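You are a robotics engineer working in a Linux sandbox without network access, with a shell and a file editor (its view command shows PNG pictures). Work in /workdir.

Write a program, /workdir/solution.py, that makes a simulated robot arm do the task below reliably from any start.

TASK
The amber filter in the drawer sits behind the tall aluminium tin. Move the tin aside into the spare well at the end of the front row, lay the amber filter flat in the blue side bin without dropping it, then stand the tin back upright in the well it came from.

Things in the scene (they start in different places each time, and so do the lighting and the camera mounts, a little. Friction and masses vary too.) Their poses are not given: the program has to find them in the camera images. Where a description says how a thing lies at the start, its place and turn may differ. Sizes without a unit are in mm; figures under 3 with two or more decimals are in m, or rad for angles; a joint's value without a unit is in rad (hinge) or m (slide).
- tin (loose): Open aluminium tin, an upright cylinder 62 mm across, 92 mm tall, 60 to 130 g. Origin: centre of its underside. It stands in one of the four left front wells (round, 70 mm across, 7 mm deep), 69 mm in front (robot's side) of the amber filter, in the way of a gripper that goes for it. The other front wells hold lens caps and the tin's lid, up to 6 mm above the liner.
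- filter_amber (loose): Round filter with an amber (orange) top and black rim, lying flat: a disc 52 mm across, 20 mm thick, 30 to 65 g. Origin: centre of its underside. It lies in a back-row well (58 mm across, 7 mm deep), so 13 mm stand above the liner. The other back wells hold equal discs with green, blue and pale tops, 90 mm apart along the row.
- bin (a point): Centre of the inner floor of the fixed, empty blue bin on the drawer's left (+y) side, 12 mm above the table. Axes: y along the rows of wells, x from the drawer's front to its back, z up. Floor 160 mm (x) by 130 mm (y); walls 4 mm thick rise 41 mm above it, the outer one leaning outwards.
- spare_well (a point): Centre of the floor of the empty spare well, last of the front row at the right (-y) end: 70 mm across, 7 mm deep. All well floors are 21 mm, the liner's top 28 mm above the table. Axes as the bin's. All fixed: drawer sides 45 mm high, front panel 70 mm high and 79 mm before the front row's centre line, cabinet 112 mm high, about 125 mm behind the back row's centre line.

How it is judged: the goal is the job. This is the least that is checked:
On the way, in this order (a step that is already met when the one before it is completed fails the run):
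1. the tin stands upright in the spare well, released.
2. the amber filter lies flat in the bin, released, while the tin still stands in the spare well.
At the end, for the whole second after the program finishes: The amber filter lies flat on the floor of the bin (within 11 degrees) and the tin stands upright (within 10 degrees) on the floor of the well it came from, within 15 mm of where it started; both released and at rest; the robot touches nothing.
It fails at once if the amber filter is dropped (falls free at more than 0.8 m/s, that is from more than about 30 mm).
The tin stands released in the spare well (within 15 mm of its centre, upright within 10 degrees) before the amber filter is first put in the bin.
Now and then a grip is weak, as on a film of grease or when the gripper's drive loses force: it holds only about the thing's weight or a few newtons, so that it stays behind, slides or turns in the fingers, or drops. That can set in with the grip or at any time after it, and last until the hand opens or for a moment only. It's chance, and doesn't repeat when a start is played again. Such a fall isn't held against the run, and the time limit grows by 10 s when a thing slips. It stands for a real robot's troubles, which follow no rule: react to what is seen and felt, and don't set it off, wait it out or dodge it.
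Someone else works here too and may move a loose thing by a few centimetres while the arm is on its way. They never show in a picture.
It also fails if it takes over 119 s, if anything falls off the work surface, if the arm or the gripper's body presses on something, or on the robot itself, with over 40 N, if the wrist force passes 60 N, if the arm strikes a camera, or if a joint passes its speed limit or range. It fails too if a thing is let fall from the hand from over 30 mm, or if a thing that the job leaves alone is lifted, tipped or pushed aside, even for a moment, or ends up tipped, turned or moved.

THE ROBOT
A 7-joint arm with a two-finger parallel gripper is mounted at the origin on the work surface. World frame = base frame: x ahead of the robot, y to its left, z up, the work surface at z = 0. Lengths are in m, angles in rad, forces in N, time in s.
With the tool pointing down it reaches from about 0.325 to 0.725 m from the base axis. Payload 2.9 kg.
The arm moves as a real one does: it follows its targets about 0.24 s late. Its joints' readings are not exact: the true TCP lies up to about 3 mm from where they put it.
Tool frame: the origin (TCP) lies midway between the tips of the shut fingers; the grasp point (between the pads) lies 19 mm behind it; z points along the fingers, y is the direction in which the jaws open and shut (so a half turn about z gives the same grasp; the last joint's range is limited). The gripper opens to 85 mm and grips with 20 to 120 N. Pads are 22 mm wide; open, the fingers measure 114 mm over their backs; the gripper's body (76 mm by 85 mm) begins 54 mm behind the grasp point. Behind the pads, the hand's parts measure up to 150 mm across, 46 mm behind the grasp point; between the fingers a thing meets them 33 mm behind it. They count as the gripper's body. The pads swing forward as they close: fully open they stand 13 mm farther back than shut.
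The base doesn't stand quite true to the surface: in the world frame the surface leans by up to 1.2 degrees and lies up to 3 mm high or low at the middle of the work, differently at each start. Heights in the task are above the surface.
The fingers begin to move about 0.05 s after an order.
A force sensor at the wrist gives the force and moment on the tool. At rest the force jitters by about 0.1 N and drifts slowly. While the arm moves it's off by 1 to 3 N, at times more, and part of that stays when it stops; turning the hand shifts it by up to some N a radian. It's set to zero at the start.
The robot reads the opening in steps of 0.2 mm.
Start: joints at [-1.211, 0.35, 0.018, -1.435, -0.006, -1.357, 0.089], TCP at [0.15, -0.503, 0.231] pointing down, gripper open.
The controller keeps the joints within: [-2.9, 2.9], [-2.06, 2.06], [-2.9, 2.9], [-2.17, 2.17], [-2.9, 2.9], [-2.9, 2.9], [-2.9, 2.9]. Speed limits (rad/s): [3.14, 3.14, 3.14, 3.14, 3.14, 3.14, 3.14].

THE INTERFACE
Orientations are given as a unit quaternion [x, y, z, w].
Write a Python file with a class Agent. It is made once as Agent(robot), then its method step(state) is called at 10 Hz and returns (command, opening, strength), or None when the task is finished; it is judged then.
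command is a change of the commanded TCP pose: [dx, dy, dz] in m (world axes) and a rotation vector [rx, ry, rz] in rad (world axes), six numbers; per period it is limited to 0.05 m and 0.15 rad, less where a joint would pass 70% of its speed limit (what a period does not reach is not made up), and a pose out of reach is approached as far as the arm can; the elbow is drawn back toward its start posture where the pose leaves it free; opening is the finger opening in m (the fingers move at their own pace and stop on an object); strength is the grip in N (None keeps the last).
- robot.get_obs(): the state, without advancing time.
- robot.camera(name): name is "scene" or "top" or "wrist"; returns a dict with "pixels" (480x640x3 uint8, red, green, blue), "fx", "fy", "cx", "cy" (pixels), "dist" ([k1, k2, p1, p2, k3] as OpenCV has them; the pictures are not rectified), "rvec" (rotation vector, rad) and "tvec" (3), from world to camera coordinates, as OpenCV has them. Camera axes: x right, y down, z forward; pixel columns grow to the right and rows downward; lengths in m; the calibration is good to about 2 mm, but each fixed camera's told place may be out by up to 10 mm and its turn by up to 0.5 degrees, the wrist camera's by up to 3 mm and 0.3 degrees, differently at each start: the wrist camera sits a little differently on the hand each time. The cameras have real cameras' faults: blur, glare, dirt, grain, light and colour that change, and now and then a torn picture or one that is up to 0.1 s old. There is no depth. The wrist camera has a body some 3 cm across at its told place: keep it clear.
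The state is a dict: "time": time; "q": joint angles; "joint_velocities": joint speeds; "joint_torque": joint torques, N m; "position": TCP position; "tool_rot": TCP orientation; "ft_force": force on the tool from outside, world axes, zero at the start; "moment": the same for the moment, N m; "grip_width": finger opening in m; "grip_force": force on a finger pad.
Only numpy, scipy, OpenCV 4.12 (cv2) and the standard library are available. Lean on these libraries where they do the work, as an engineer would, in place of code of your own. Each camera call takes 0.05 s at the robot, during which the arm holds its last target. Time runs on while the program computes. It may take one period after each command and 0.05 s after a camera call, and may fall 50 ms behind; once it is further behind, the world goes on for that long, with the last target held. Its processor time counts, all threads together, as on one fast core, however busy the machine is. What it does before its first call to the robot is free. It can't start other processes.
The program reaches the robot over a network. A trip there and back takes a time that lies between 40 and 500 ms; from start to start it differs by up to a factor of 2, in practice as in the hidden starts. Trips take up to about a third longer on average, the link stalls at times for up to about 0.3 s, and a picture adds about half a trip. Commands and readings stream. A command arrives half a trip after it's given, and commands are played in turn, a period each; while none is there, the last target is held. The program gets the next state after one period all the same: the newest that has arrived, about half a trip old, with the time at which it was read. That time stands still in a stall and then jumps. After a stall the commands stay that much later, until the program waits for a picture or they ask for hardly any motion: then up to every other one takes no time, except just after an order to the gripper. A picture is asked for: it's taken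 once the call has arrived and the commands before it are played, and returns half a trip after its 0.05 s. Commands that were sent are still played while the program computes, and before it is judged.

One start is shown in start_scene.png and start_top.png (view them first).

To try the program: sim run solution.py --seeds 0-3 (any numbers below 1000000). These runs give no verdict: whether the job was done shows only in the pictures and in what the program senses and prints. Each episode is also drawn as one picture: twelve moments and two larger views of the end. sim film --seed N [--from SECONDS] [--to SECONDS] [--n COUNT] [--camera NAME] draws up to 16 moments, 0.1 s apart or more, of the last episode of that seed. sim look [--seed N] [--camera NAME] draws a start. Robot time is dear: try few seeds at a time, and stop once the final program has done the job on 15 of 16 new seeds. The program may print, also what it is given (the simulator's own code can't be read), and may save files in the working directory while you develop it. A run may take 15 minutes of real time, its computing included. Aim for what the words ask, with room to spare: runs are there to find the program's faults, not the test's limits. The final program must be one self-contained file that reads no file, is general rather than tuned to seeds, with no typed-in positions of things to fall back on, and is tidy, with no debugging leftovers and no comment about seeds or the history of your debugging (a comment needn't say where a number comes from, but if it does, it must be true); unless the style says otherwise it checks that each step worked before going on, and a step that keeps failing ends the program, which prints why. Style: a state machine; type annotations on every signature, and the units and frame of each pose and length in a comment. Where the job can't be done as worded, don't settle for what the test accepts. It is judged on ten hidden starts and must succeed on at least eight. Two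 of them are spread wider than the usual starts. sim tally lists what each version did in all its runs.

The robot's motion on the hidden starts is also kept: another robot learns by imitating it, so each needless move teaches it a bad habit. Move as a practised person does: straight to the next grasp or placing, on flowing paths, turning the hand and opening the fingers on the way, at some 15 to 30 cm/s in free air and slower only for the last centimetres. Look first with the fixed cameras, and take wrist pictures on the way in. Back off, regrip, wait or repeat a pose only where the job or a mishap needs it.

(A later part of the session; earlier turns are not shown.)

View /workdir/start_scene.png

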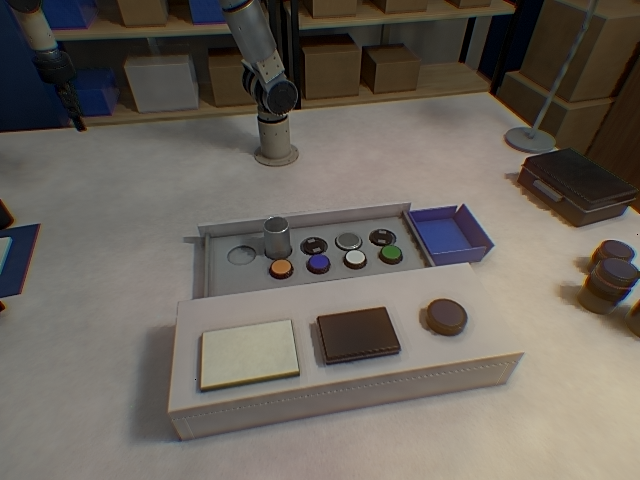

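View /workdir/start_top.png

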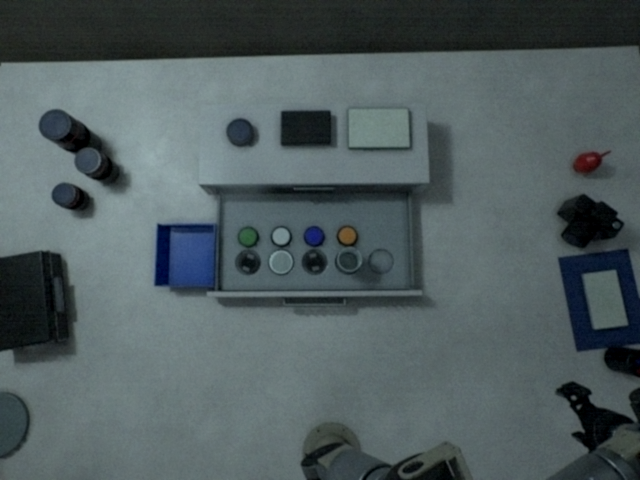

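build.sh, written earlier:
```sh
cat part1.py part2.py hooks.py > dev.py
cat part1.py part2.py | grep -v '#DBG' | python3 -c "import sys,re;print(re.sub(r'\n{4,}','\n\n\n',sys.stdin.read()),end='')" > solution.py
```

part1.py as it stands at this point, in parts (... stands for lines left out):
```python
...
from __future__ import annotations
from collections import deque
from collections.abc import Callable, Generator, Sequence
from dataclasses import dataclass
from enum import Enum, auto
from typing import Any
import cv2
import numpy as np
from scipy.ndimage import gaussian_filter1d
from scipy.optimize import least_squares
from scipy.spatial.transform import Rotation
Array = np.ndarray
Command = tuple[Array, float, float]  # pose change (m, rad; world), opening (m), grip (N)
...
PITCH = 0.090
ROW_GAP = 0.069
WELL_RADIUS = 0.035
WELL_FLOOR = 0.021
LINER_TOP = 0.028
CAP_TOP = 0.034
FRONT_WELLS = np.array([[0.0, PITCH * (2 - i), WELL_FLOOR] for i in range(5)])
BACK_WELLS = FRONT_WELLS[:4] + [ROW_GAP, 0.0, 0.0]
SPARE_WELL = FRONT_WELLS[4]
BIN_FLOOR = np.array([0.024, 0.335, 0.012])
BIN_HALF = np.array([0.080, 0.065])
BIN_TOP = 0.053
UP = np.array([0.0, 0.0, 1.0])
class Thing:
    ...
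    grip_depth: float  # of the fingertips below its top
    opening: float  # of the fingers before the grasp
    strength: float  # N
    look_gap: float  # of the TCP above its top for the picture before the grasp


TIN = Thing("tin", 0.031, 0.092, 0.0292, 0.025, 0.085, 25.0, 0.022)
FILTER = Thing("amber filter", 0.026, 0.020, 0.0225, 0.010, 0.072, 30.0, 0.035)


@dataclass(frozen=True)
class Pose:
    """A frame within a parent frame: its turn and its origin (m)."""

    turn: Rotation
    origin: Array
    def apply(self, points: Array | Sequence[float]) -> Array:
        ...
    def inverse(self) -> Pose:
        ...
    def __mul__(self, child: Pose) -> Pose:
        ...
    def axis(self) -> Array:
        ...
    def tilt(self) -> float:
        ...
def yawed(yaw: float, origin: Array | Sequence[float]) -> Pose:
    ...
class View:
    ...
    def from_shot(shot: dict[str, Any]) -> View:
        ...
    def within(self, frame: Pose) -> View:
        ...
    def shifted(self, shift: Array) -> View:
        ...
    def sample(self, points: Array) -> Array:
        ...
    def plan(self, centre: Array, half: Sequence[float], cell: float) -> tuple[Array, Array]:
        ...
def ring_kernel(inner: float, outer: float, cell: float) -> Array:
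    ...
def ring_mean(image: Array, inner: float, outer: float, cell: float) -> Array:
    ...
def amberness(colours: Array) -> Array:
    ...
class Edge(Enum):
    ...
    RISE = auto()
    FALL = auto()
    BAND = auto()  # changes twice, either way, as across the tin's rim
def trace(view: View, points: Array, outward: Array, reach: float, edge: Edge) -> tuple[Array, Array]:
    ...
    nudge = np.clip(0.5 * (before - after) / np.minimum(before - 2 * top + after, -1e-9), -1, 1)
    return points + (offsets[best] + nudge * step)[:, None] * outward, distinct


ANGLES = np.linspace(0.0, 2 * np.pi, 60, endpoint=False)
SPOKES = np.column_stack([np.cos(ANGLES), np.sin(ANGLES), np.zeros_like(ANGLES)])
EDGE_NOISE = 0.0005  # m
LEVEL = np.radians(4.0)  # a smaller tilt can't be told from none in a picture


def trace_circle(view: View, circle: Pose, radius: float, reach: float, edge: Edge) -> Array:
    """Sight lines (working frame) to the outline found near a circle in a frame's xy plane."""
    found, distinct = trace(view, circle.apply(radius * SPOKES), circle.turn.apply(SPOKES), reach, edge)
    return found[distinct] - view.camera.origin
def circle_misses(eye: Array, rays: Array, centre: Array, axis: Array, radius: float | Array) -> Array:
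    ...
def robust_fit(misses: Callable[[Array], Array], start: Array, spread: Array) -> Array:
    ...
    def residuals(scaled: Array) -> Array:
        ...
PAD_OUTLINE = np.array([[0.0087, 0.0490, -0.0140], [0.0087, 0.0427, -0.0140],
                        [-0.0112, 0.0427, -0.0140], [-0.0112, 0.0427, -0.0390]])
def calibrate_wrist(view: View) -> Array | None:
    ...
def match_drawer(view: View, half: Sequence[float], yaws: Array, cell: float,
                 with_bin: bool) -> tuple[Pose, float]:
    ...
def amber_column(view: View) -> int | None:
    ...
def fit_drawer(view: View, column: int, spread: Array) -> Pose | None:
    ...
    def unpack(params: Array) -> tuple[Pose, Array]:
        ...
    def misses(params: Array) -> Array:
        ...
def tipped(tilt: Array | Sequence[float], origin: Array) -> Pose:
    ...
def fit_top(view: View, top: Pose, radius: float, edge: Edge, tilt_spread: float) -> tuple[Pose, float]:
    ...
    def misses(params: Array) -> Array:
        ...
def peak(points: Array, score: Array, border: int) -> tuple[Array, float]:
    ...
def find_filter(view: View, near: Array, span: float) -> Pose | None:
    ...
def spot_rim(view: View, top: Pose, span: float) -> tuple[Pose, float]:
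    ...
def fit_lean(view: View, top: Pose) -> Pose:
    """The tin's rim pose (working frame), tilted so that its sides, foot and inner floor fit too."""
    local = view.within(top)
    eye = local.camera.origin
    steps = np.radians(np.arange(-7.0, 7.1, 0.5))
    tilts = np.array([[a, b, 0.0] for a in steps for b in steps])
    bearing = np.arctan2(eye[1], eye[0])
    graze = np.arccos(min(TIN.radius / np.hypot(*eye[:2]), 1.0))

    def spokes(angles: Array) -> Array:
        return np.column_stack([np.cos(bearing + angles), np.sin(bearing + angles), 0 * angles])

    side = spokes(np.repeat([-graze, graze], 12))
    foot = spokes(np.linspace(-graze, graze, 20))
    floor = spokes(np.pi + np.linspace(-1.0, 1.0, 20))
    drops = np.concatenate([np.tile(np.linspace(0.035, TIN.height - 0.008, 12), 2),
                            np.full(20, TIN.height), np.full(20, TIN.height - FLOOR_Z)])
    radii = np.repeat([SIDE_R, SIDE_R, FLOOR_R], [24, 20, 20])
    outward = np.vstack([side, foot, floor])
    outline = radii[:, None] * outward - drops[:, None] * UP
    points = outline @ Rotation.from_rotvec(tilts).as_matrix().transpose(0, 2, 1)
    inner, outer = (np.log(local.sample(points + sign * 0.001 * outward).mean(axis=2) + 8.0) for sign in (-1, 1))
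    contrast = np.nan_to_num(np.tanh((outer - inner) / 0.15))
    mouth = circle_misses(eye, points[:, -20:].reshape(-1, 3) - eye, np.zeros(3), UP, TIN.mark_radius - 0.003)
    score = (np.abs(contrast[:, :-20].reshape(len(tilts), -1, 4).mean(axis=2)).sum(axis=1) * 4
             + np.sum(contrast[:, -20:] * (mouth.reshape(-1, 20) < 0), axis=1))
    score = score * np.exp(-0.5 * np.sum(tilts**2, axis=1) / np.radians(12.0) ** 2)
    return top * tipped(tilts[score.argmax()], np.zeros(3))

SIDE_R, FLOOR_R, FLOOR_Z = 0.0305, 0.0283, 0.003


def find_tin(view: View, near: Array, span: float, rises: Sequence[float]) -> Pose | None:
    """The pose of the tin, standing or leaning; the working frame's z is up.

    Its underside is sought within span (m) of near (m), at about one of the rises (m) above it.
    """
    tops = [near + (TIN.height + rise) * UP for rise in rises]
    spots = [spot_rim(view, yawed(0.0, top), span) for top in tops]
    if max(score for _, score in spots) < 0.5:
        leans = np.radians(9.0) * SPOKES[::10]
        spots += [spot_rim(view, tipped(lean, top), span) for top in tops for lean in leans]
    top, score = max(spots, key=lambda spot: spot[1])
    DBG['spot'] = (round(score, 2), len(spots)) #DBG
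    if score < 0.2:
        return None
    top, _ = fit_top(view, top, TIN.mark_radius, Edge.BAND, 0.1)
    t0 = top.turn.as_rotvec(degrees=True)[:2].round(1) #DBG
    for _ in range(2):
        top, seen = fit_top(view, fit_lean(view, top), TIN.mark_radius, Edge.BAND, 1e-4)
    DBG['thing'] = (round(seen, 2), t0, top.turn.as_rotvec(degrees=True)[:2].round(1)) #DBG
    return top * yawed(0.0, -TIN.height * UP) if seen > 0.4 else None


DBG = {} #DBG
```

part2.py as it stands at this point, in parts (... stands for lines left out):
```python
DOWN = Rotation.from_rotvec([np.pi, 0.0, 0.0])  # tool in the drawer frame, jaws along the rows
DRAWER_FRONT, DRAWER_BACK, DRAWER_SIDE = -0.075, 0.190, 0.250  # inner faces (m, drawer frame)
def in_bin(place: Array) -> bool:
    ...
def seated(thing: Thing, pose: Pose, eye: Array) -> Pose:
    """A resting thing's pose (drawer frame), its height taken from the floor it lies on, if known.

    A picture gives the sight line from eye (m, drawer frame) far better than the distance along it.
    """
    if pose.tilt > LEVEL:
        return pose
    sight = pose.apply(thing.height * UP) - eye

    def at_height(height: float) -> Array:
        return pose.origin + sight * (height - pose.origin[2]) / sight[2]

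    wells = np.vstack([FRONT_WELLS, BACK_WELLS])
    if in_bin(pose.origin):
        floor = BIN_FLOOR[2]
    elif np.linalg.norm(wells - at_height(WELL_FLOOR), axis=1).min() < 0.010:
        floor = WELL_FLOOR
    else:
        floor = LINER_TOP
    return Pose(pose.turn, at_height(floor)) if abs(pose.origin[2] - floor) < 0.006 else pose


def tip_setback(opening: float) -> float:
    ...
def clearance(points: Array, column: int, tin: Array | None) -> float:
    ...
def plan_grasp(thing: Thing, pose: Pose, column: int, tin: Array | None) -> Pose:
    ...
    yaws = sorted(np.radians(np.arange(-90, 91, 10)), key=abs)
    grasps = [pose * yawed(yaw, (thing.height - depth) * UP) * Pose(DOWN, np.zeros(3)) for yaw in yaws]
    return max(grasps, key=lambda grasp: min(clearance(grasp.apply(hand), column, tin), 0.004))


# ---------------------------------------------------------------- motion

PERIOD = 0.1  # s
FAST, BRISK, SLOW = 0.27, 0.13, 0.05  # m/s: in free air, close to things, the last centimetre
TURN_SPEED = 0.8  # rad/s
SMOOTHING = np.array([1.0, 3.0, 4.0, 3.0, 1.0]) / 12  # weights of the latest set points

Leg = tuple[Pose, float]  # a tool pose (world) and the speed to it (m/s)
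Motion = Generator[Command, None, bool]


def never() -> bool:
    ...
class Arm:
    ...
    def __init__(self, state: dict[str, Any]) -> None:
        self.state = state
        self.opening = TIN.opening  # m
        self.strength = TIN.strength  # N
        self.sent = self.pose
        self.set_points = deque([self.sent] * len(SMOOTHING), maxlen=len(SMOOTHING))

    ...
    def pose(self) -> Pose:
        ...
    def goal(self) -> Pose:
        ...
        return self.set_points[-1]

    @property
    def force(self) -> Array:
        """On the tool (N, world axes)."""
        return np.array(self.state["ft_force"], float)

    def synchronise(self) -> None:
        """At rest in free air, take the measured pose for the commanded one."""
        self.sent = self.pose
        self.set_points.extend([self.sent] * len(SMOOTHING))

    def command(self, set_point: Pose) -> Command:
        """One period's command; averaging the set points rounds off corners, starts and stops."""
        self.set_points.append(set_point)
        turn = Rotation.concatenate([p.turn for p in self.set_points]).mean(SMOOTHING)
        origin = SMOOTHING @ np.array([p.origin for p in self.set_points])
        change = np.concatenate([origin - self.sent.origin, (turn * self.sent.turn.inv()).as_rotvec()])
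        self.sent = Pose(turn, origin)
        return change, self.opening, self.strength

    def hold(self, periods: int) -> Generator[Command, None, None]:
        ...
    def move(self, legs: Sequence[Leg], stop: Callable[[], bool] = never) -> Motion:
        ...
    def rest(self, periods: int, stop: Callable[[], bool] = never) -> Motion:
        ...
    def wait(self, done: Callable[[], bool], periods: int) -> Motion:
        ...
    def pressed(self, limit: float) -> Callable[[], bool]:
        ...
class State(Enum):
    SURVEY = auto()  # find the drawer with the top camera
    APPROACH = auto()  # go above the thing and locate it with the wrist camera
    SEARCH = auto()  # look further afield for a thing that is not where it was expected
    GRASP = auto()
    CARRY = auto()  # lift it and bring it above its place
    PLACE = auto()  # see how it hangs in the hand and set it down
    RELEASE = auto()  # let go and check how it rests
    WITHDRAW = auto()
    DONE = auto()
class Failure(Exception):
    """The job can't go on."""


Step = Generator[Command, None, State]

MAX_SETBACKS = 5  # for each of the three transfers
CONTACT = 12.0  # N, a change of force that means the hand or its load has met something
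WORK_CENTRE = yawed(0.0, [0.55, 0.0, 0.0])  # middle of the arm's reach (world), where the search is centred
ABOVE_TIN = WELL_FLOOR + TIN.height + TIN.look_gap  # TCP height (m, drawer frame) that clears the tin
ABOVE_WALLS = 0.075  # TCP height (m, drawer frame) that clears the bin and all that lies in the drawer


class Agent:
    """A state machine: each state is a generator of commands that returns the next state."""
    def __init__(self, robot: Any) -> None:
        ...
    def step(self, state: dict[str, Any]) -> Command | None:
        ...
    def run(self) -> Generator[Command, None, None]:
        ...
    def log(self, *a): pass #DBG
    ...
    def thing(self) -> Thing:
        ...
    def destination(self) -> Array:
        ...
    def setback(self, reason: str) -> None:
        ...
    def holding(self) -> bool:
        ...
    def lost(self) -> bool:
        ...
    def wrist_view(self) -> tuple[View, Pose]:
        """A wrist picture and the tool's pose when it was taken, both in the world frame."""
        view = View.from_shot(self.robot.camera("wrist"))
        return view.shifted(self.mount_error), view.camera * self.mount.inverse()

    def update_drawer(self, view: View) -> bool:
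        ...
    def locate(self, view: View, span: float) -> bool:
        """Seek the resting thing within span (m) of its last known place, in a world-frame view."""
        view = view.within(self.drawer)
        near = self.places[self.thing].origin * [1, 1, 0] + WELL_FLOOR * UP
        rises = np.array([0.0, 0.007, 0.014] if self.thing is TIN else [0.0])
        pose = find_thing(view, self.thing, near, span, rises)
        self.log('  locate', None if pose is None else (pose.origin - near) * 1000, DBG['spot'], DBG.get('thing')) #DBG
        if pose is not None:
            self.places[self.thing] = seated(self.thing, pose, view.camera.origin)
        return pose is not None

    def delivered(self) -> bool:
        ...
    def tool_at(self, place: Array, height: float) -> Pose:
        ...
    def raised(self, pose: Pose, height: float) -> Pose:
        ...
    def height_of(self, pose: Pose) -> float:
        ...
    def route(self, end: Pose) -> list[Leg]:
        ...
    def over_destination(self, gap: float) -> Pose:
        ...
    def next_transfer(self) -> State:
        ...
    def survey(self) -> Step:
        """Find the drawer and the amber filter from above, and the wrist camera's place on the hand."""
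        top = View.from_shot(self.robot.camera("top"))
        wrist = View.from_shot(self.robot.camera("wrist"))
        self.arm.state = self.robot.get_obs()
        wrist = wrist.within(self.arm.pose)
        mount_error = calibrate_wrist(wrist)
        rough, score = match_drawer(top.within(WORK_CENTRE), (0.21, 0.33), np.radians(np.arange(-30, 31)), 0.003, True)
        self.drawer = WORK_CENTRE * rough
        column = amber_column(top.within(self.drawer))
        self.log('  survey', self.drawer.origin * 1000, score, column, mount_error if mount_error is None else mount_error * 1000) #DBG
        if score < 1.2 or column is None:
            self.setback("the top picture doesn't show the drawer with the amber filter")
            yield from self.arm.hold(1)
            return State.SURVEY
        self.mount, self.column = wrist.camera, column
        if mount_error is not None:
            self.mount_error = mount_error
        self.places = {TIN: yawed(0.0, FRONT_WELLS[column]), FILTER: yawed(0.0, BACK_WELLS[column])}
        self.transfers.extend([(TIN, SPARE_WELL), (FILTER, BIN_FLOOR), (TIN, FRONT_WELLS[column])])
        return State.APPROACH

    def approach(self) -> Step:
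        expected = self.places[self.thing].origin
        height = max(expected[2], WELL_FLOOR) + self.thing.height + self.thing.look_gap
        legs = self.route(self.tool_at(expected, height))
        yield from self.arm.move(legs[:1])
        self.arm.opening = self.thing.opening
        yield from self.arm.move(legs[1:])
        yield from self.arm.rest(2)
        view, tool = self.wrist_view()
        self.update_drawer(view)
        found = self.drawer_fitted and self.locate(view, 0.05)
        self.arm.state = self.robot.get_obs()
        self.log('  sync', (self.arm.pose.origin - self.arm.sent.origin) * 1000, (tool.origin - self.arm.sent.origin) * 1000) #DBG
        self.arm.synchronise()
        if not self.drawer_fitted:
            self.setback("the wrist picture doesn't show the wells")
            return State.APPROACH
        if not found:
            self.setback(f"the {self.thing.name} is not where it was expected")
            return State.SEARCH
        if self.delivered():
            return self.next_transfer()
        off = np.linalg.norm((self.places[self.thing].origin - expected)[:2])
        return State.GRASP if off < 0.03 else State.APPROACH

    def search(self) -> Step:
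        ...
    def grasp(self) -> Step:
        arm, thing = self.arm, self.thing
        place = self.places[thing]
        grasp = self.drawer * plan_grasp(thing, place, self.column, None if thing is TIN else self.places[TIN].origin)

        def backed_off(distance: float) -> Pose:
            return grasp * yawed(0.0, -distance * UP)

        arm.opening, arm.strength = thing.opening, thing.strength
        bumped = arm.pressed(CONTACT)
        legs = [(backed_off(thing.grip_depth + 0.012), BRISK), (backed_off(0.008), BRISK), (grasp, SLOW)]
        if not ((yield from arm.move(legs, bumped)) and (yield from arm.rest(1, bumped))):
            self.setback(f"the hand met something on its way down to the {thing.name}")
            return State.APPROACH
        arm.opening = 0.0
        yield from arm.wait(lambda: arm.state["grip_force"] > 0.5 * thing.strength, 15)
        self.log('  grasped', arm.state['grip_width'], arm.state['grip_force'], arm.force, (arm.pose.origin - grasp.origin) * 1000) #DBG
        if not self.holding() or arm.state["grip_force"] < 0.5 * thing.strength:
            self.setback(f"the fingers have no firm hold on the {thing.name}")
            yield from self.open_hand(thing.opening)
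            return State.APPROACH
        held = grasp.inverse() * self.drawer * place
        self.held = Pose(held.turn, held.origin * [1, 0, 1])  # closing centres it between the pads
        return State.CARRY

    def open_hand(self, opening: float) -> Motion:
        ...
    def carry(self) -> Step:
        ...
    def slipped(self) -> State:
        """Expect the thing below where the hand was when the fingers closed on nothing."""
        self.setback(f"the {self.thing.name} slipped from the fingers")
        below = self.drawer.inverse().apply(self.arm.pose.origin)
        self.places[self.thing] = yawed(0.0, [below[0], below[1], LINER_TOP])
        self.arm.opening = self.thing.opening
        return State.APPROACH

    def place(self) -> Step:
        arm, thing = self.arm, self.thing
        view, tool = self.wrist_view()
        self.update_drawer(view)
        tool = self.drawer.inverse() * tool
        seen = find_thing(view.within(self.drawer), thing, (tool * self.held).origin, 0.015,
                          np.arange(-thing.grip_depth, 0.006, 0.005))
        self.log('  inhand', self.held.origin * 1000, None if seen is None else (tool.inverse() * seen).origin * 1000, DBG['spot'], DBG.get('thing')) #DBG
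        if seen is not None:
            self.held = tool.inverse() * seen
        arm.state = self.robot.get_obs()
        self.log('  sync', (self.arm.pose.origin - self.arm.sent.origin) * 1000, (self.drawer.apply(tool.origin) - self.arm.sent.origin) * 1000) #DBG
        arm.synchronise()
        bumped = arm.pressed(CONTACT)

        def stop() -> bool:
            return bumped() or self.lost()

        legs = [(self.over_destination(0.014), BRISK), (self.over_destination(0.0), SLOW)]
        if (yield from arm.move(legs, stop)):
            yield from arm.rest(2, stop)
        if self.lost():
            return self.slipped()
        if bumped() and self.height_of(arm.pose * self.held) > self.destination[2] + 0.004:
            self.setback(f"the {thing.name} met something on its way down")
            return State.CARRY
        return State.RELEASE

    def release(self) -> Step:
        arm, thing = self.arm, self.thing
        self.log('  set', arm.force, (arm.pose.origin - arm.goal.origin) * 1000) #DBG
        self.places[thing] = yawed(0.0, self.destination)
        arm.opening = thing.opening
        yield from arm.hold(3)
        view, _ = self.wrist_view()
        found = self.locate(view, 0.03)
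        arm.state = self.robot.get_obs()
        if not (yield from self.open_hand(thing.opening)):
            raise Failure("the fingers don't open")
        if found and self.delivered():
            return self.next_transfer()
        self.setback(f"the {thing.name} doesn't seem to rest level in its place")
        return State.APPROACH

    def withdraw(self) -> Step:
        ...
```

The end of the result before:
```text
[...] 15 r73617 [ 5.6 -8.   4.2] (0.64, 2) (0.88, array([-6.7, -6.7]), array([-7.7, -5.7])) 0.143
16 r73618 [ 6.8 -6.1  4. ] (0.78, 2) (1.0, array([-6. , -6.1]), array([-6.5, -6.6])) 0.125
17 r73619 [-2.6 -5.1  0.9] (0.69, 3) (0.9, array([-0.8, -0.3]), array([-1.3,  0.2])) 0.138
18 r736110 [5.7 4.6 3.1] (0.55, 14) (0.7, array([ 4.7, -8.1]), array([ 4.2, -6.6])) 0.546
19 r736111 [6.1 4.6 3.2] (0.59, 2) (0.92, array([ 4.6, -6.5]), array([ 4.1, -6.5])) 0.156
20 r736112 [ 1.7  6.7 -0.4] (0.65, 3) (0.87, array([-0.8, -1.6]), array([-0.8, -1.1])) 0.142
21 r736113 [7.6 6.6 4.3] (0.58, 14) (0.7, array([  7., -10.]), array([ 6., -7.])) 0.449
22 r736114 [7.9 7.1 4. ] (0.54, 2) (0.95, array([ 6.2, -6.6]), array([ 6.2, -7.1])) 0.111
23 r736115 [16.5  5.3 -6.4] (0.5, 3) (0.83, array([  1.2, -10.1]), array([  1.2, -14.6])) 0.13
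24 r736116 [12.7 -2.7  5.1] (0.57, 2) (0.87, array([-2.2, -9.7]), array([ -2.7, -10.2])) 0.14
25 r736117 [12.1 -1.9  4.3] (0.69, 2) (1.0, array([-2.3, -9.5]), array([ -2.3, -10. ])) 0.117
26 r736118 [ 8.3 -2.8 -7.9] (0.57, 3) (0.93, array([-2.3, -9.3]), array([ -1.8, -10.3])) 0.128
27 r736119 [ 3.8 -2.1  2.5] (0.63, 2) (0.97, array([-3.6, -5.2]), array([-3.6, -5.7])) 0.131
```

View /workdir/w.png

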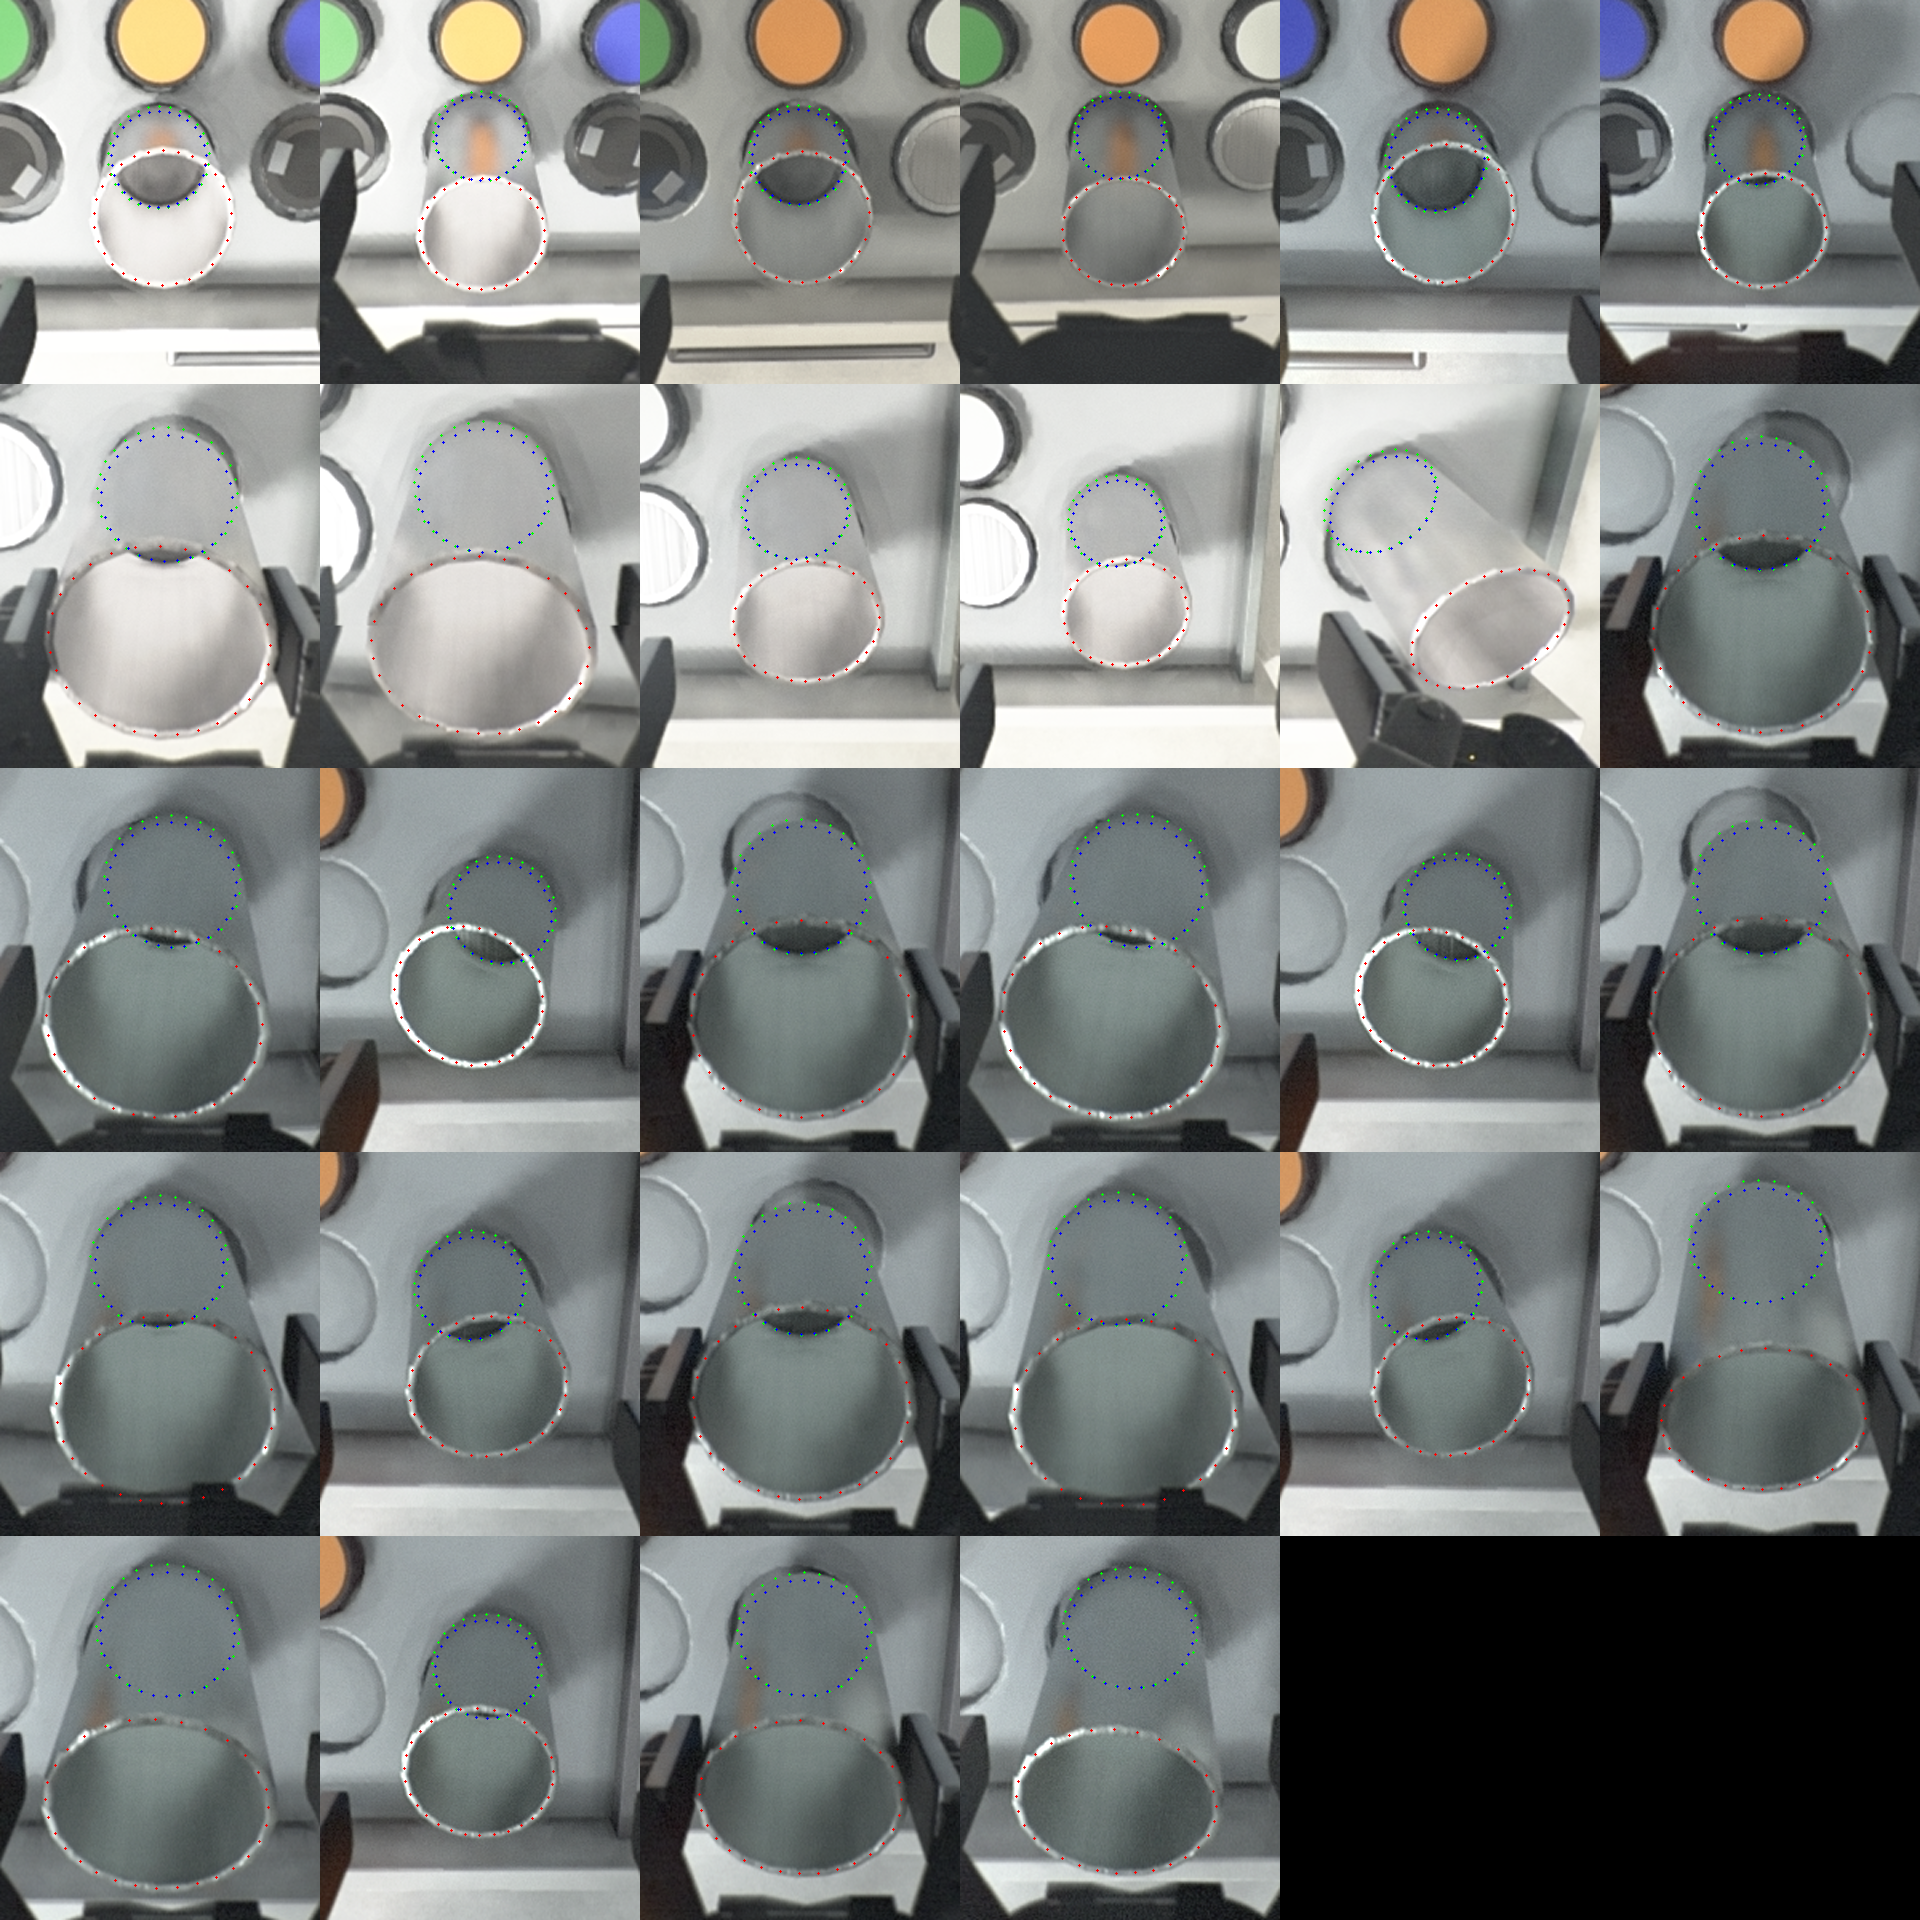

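```bash
cd /workdir; python3 - <<'E'
s=open('part1.py').read()
s=s.replace("\nSIDE_R, FLOOR_R, FLOOR_Z = 0.0305, 0.0283, 0.003\n","\n")
s=s.replace("TIN.height - FLOOR_Z","TIN.height - TIN_WALL").replace("np.repeat([SIDE_R, SIDE_R, FLOOR_R], [24, 20, 20])","np.repeat([TIN.radius - EDGE_NOISE, TIN.radius - TIN_WALL], [44, 20])")
s=s.replace('0.072, 30.0, 0.035)\n','0.072, 30.0, 0.035)\nTIN_WALL = 0.0028  # m, apparent thickness of its wall and floor\n')
s=s.replace("LEVEL = np.radians(4.0)  # a smaller tilt can't be told from none in a picture","LEVEL = np.radians(3.5)  # a thing with less tilt counts as level")
s=s.replace("if score < 0.2:\n        return None\n    top, _","if score < 0.35:\n        return None\n    top, _")
open('part1.py','w').write(s)
s=open('part2.py').read()
def rep(a,b):
    global s
    assert a in s,a
    s=s.replace(a,b)
rep("""    if pose.tilt > LEVEL:
        return pose
    sight = pose.apply(thing.height * UP) - eye
""","""    if pose.tilt > LEVEL:
        return pose
    top = pose.apply(thing.height * UP)
    pose, sight = yawed(0.0, top - thing.height * UP), top - eye
""")
rep("""        self.sent = self.pose
        self.set_points = deque""","""        # The controller starts with the start pose as its target, from which the readings stray.
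        self.sent = Pose(Rotation.align_vectors(-UP, self.pose.axis)[0] * self.pose.turn, START_TCP)
        self.set_points = deque""")
rep("PERIOD = 0.1  # s\n","PERIOD = 0.1  # s\nSTART_TCP = np.array([0.150, -0.503, 0.231])  # m, world\n")
a=s.index("    def synchronise");b=s.index("    def command")
s=s[:a]+'''    @property
    def lag(self) -> Array:
        """The measured TCP less its goal (m, world axes)."""
        return self.pose.origin - self.goal.origin

'''+s[b:]
rep("""        self.arm.state = self.robot.get_obs()
        self.log('  sync', (self.arm.pose.origin - self.arm.sent.origin) * 1000, (tool.origin - self.arm.sent.origin) * 1000) #DBG
        self.arm.synchronise()
""","""        self.log('  lag', (tool.origin - self.arm.sent.origin) * 1000, (tool.turn * self.arm.sent.turn.inv()).as_rotvec(degrees=True)) #DBG
""")
rep("""        view, tool = self.wrist_view()
        self.update_drawer(view)
        found""","""        view, _ = self.wrist_view()
        tool = _ #DBG
        self.update_drawer(view)
        found""")
rep("""        view = View.from_shot(self.robot.camera("wrist"))
""","""        view = View.from_shot(self.robot.camera("wrist"))
        self.arm.state = self.robot.get_obs()
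""")
rep("""        arm.state = self.robot.get_obs()
        if not (yield from self.open""","""        if not (yield from self.open""")
rep("""        rises = np.array([0.0, 0.007, 0.014] if self.thing is TIN else [0.0])
        pose = find_thing(view, self.thing, near, span, rises)
""","""        pose = find_tin(view, near, span, (0.0, 0.009)) if self.thing is TIN else find_filter(view, near, span)
""")
rep("held = grasp.inverse() * self.drawer * place","held = arm.pose.inverse() * self.drawer * place")
a=s.index("    def place(self)");b=s.index("    def release")
s=s[:a]+'''    def place(self) -> Step:
        arm, thing = self.arm, self.thing
        view, tool = self.wrist_view()
        self.update_drawer(view)
        view, tool = view.within(self.drawer), self.drawer.inverse() * tool
        near = (tool * self.held).origin
        seen = find_tin(view, near, 0.015, (0.0, -0.009, -0.018)) if thing is TIN else find_filter(view, near, 0.015)
        self.log('  inhand', self.held.origin * 1000, None if seen is None else (tool.inverse() * seen).origin * 1000, DBG['spot'], DBG.get('thing')) #DBG
        self.log('  lag', (self.drawer.apply(tool.origin) - self.arm.sent.origin) * 1000) #DBG
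        if seen is not None:
            self.held = tool.inverse() * seen
        touched = arm.pressed(TOUCH)

        def stop() -> bool:
            return touched() or self.lost()

        legs = [(self.over_destination(0.014), BRISK), (self.over_destination(0.0), SLOW)]
        if (yield from arm.move(legs, stop)):
            yield from arm.wait(lambda: stop() or arm.lag[2] < 0.0015, 25)
        self.log('  set', arm.force, arm.lag * 1000) #DBG
        if self.lost():
            return self.slipped()
        if self.height_of(arm.pose * self.held) > self.destination[2] + 0.003:
            self.setback(f"the {thing.name} met something on its way down")
            return State.CARRY
        return State.RELEASE

'''+s[b:]
rep("        self.log('  set', arm.force, (arm.pose.origin - arm.goal.origin) * 1000) #DBG\n","")
rep("CONTACT = 12.0  # N, a change of force that means the hand or its load has met something\n","BUMP = 10.0  # N, a change of force that means the open hand has met something\nTOUCH = 5.0  # N, the same for a thing that is being set down\n")
rep("pressed(CONTACT)","pressed(BUMP)")
rep("0.27, 0.13, 0.05","0.25, 0.12, 0.04")
open('part2.py','w').write(s)
E
sh build.sh; sim run dev.py --seeds 0-1
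```

```text
seed 0: ran (37.72 s, 0.41 s of it while the program computed)
  peaks (forces smoothed over 0.04 s; joint_speed as a share of its limit): {'wrist_N': 22.47, 'joint_speed': 0.18}
  printed:
    0.0 State.SURVEY
    1.1   survey [475. -54.   0.] 2.2192 1 [-1.75 -1.23  0.49]
    1.1 State.APPROACH
    5.0   drawer [60 59 60 60 27 57 34 27] [-1.92 -0.71  2.05 18.15  0.38 -2.87]
    5.0   locate [ 0.62 -1.47 -0.45] (0.66, 2) (0.95, array([0.2, 0. ]), array([-0.3,  0.5]))
    5.0   lag [-3.96 -3.01  1.61] [ 0.   -0.08 -0.7 ]
    5.0 State.GRASP
    7.0   grasped 0.0623 29.2695 [-1.84 -0.55 11.76] [-1.09 -0.46  0.51]
    7.0 State.CARRY
    9.2 State.PLACE
    9.9   drawer [ 0 60 60  0 20 55 37 29] [ 1.76 -0.72  2.6  -1.64 -0.21  0.95]
    9.9   inhand [ 1.04 -0.   61.36] [ 1.85 -0.28 61.35] (0.68, 3) (0.9, array([ 1. , -0.1]), array([ 0. , -0.6]))
    9.9   lag [1.44 4.39 1.36]
    11.6   set [-1.67 -0.55 -0.49] [-0.41 -0.28  1.26]
    11.6 State.RELEASE
    12.5   locate [-1.53  0.22 -1.16] (0.68, 2) (0.83, array([ 1.3, -1. ]), array([0.3, 0. ]))
    12.5 State.APPROACH
    15.5   drawer [35 60 52 21 60 39 34  6] [-1.26  0.51 -2.    0.45 -0.96  0.34]
    15.5   locate [ 1.65 -1.87  2.38] 0.8053 (1.0, array([-0.1,  0.1]))
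    15.5   lag [-2.22 -3.61  3.19] [ 0.03 -0.04 -0.38]
    15.5 State.GRASP
    17.3   grasped 0.0504 32.1079 [-1.78 -0.2   8.82] [-0.11 -0.33  1.23]
    17.3 State.CARRY
    19.4 State.PLACE
    20.0   drawer [54  0  0 51  8  0  0  0] [-0.95 -0.3  -1.33  1.32 -0.89 -0.66]
    20.0   inhand [ 0.06 -0.    7.35] [ 1.38 -0.05  5.42] 0.4717 (1.0, array([0.3, 1.5]))
    20.0   lag [-0.62 -2.08  1.17]
    21.9   set [-2.25 -0.16  7.34] [-0.4  -0.29  1.91]
    21.9 State.RELEASE
    23.1   locate [ 0.07 -0.25 -6.29] 0.6648 (1.0, array([0.4, 0.6]))
    23.1 State.APPROACH
    27.3   drawer [ 0 60 60  0 26 53 36 32] [ 2.52 -0.11  3.81 -1.18 -0.09  0.73]
    27.3   locate [-0.94  0.36 -0.77] (0.68, 2) (0.95, array([-0. , -0.1]), array([-0. ,  0.4]))
    27.3   lag [-1.84  2.37  1.72] [-0.03 -0.12 -0.65]
    27.3 State.GRASP
    29.2   grasped 0.0623 28.5462 [-1.97 -1.13  2.18] [-0.43 -0.42  1.  ]
    29.2 State.CARRY
    31.4 State.PLACE
    32.1   drawer [60 60 60 59 32 57 33 25] [-1.39  0.44 -1.94  0.86 -0.52 -1.14]
    32.1   inhand [ 0.39 -0.   61.84] [ 0.45 -0.09 61.88] (0.62, 3) (0.8, array([1. , 0.6]), array([ 0. , -0.4]))
    32.1   lag [-0.57 -2.12  2.22]
    33.9   set [-1.52 -0.69 -0.13] [-0.42 -0.24  1.02]
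    33.9 State.RELEASE
    34.9   locate [-2.17 -0.71 -0.1 ] (0.67, 2) (0.83, array([ 0.4, -0.5]), array([-0.6,  0.5]))
    34.9 State.WITHDRAW
    Done: the amber filter lies in the bin and the tin is back in its well.
    r7550
seed 1: ran (50.59 s, 0.35 s of it while the program computed)
  peaks (forces smoothed over 0.04 s; joint_speed as a share of its limit): {'wrist_N': 29.57, 'joint_speed': 0.26}
  printed:
    0.0 State.SURVEY
    0.9   survey [586.  33.   0.] 2.5563 3 [ 1.19 -0.7   0.04]
    0.9 State.APPROACH
    4.8   drawer [17 60 60 27 56 57 38 56] [ 0.71  2.75 -2.02  7.    6.51  3.19]
    4.8   locate [-0.21  1.65  0.38] (0.77, 2) (1.0, array([0.9, 0.9]), array([0.4, 0.4]))
    4.8   lag [-3.13  2.85  2.15] [ 0.13 -0.23  0.12]
    4.8 State.GRASP
    6.8   grasped 0.0623 28.541 [0.71 1.18 5.77] [0.31 0.34 0.97]
    6.8 State.CARRY
    8.3 State.PLACE
    8.9   drawer [ 0  0 60  0 28 54 57 32] [ 0.55 -0.45  0.73 -0.7   1.7  -0.09]
    8.9   inhand [-0.55  0.   61.8 ] [-0.13  0.88 60.92] (0.67, 3) (0.93, array([-0.3,  0.5]), array([-0.8,  0.5]))
    8.9   lag [0.16 4.34 0.35]
    10.7   set [0.67 1.59 0.42] [-0.58 -1.38  1.31]
    10.7 State.RELEASE
    11.6   locate [-0.68 -0.07  0.26] (0.66, 2) (0.87, array([ 0.1, -0.3]), array([-0.4,  0.7]))
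    11.6 State.APPROACH
    13.9   drawer [ 0 58 57 12 45 22 56 29] [-0.14  0.25 -0.34 -0.76  1.69  0.07]
    13.9   locate [-0.56 -0.33  0.84] 0.7491 (1.0, array([0. , 0.5]))
    13.9   lag [-1.62  0.17  3.82] [ 0.18 -0.01  0.3 ]
    13.9 State.GRASP
    15.7   grasped 0.0504 31.5311 [0.74 1.58 0.96] [ 0.44 -0.45  1.31]
    15.7 State.CARRY
    18.5 State.PLACE
    19.1   drawer [60  0  0 43 13  0  0  0] [-1.18  0.95 -0.6   0.58 -0.4  -0.7 ]
    19.1   inhand [-0.39 -0.    7.44] [0.29 0.03 7.44] 0.4417 (1.0, array([0.3, 1. ]))
    19.1   lag [-0.88 -1.61  0.82]
    20.9   set [ 0.32  0.98 -0.37] [-0.41 -0.25  1.14]
    20.9 State.RELEASE
    21.9   locate [ 3.69  3.05 -2.08] 0.4661 (0.6666666666666666, array([13.9, 10.2]))
    21.9 s: the amber filter doesn't seem to rest level in its place.
    21.9 State.APPROACH
    23.6   drawer [53  0  0 43  8  0  0  0] [-0.01  0.01 -0.06  0.09 -0.49 -0.37]
    23.6   locate [ 0.08 -0.04 -0.47] 0.5107 (0.65, array([10.9,  5.3]))
    23.6   lag [-1.56 -0.16 -1.39] [0.06 0.01 0.12]
    23.6 State.GRASP
    25.5   grasped 0.0201 27.3286 [-0.67 -0.5  14.38] [ 1.65 -2.46  1.87]
    25.5 s: the fingers have no firm hold on the amber filter.
    26.3 State.APPROACH
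    28.3   drawer [47  0  0 43  0  0  0  0] [ 0.15  0.13  0.21 -0.39 -0.1  -0.05]
    28.3   locate None 0.5041 (0.06666666666666667, array([2.2, 0.3]))
    28.3   lag [-1.29  2.86  0.89] [0.76 0.39 0.34]
    28.3 s: the amber filter is not where it was expected.
    28.3 State.SEARCH
    30.1   locate [-1.79 14.54 -9.86] 0.7036 (1.0, array([ 0.2, -0.3]))
    30.1 State.APPROACH
    31.7   drawer [47  0  0 41  0  0  0  0] [-0.01  0.2   0.07 -0.34  0.2  -0.07]
    31.7   locate [ 3.38  1.83 -1.15] 0.5179 (0.6166666666666667, array([10.8,  5.6]))
    31.7   lag [ 0.61 -0.99  6.73] [ 0.03 -0.15  0.11]
    31.7 State.GRASP
    34.2   grasped 0.0391 21.9166 [-3.21 -3.91 24.8 ] [-0.45 -0.24  2.11]
    34.2 s: the fingers have no firm hold on the amber filter.
    35.0 State.APPROACH
    37.7   drawer [39  0  0 46  0  0  0  0] [ 0.03  0.   -0.15  0.04 -0.11 -0.07]
    37.7   locate [ 15.69  11.47 -10.11] 0.5314 (1.0, array([0.3, 0. ]))
    37.7   lag [0.52 0.82 1.89] [ 0.37  0.17 -0.96]
    37.7 State.APPROACH
    41.1   drawer [ 0  0 60  0 36 55 59 35] [ 1.96 -1.47  0.73  0.4   1.37  1.68]
    41.1   locate [-0.61 -0.14 -0.15] (0.67, 2) (0.93, array([1.4, 0.6]), array([-0.1,  0.1]))
    41.1   lag [-2.69  6.12  2.02] [-0.04 -0.14 -0.42]
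    41.1 State.GRASP
    43.0   grasped 0.0621 28.4916 [0.16 0.99 1.84] [ 0.01 -0.22  1.74]
    43.0 State.CARRY
    44.5 State.PLACE
    45.1   drawer [ 0 60 60 22 55 54 32 56] [-0.45  0.18 -0.55  0.29  0.58 -0.48]
    45.1   inhand [-0.05 -0.   62.58] [ 0.03 -0.75 61.88] (0.67, 3) (0.92, array([0.2, 0.3]), array([0.2, 0.3]))
    45.1   lag [ 0.02 -0.01  0.21]
    46.8   set [ 0.67  1.24 -0.75] [-0.45 -0.25  1.12]
    46.8 State.RELEASE
    47.8   locate [-0.05 -0.46  0.31] (0.67, 2) (0.92, array([ 0. , -0.4]), array([0. , 0.6]))
    47.8 State.WITHDRAW
    Done: the amber filter lies in the bin and the tin is back in its well.
    r7361
seed 0 drawn, picture: /workdir/pics/film_19_0.png
seed 1 drawn, picture: /workdir/pics/film_19_1.png
2 run
```

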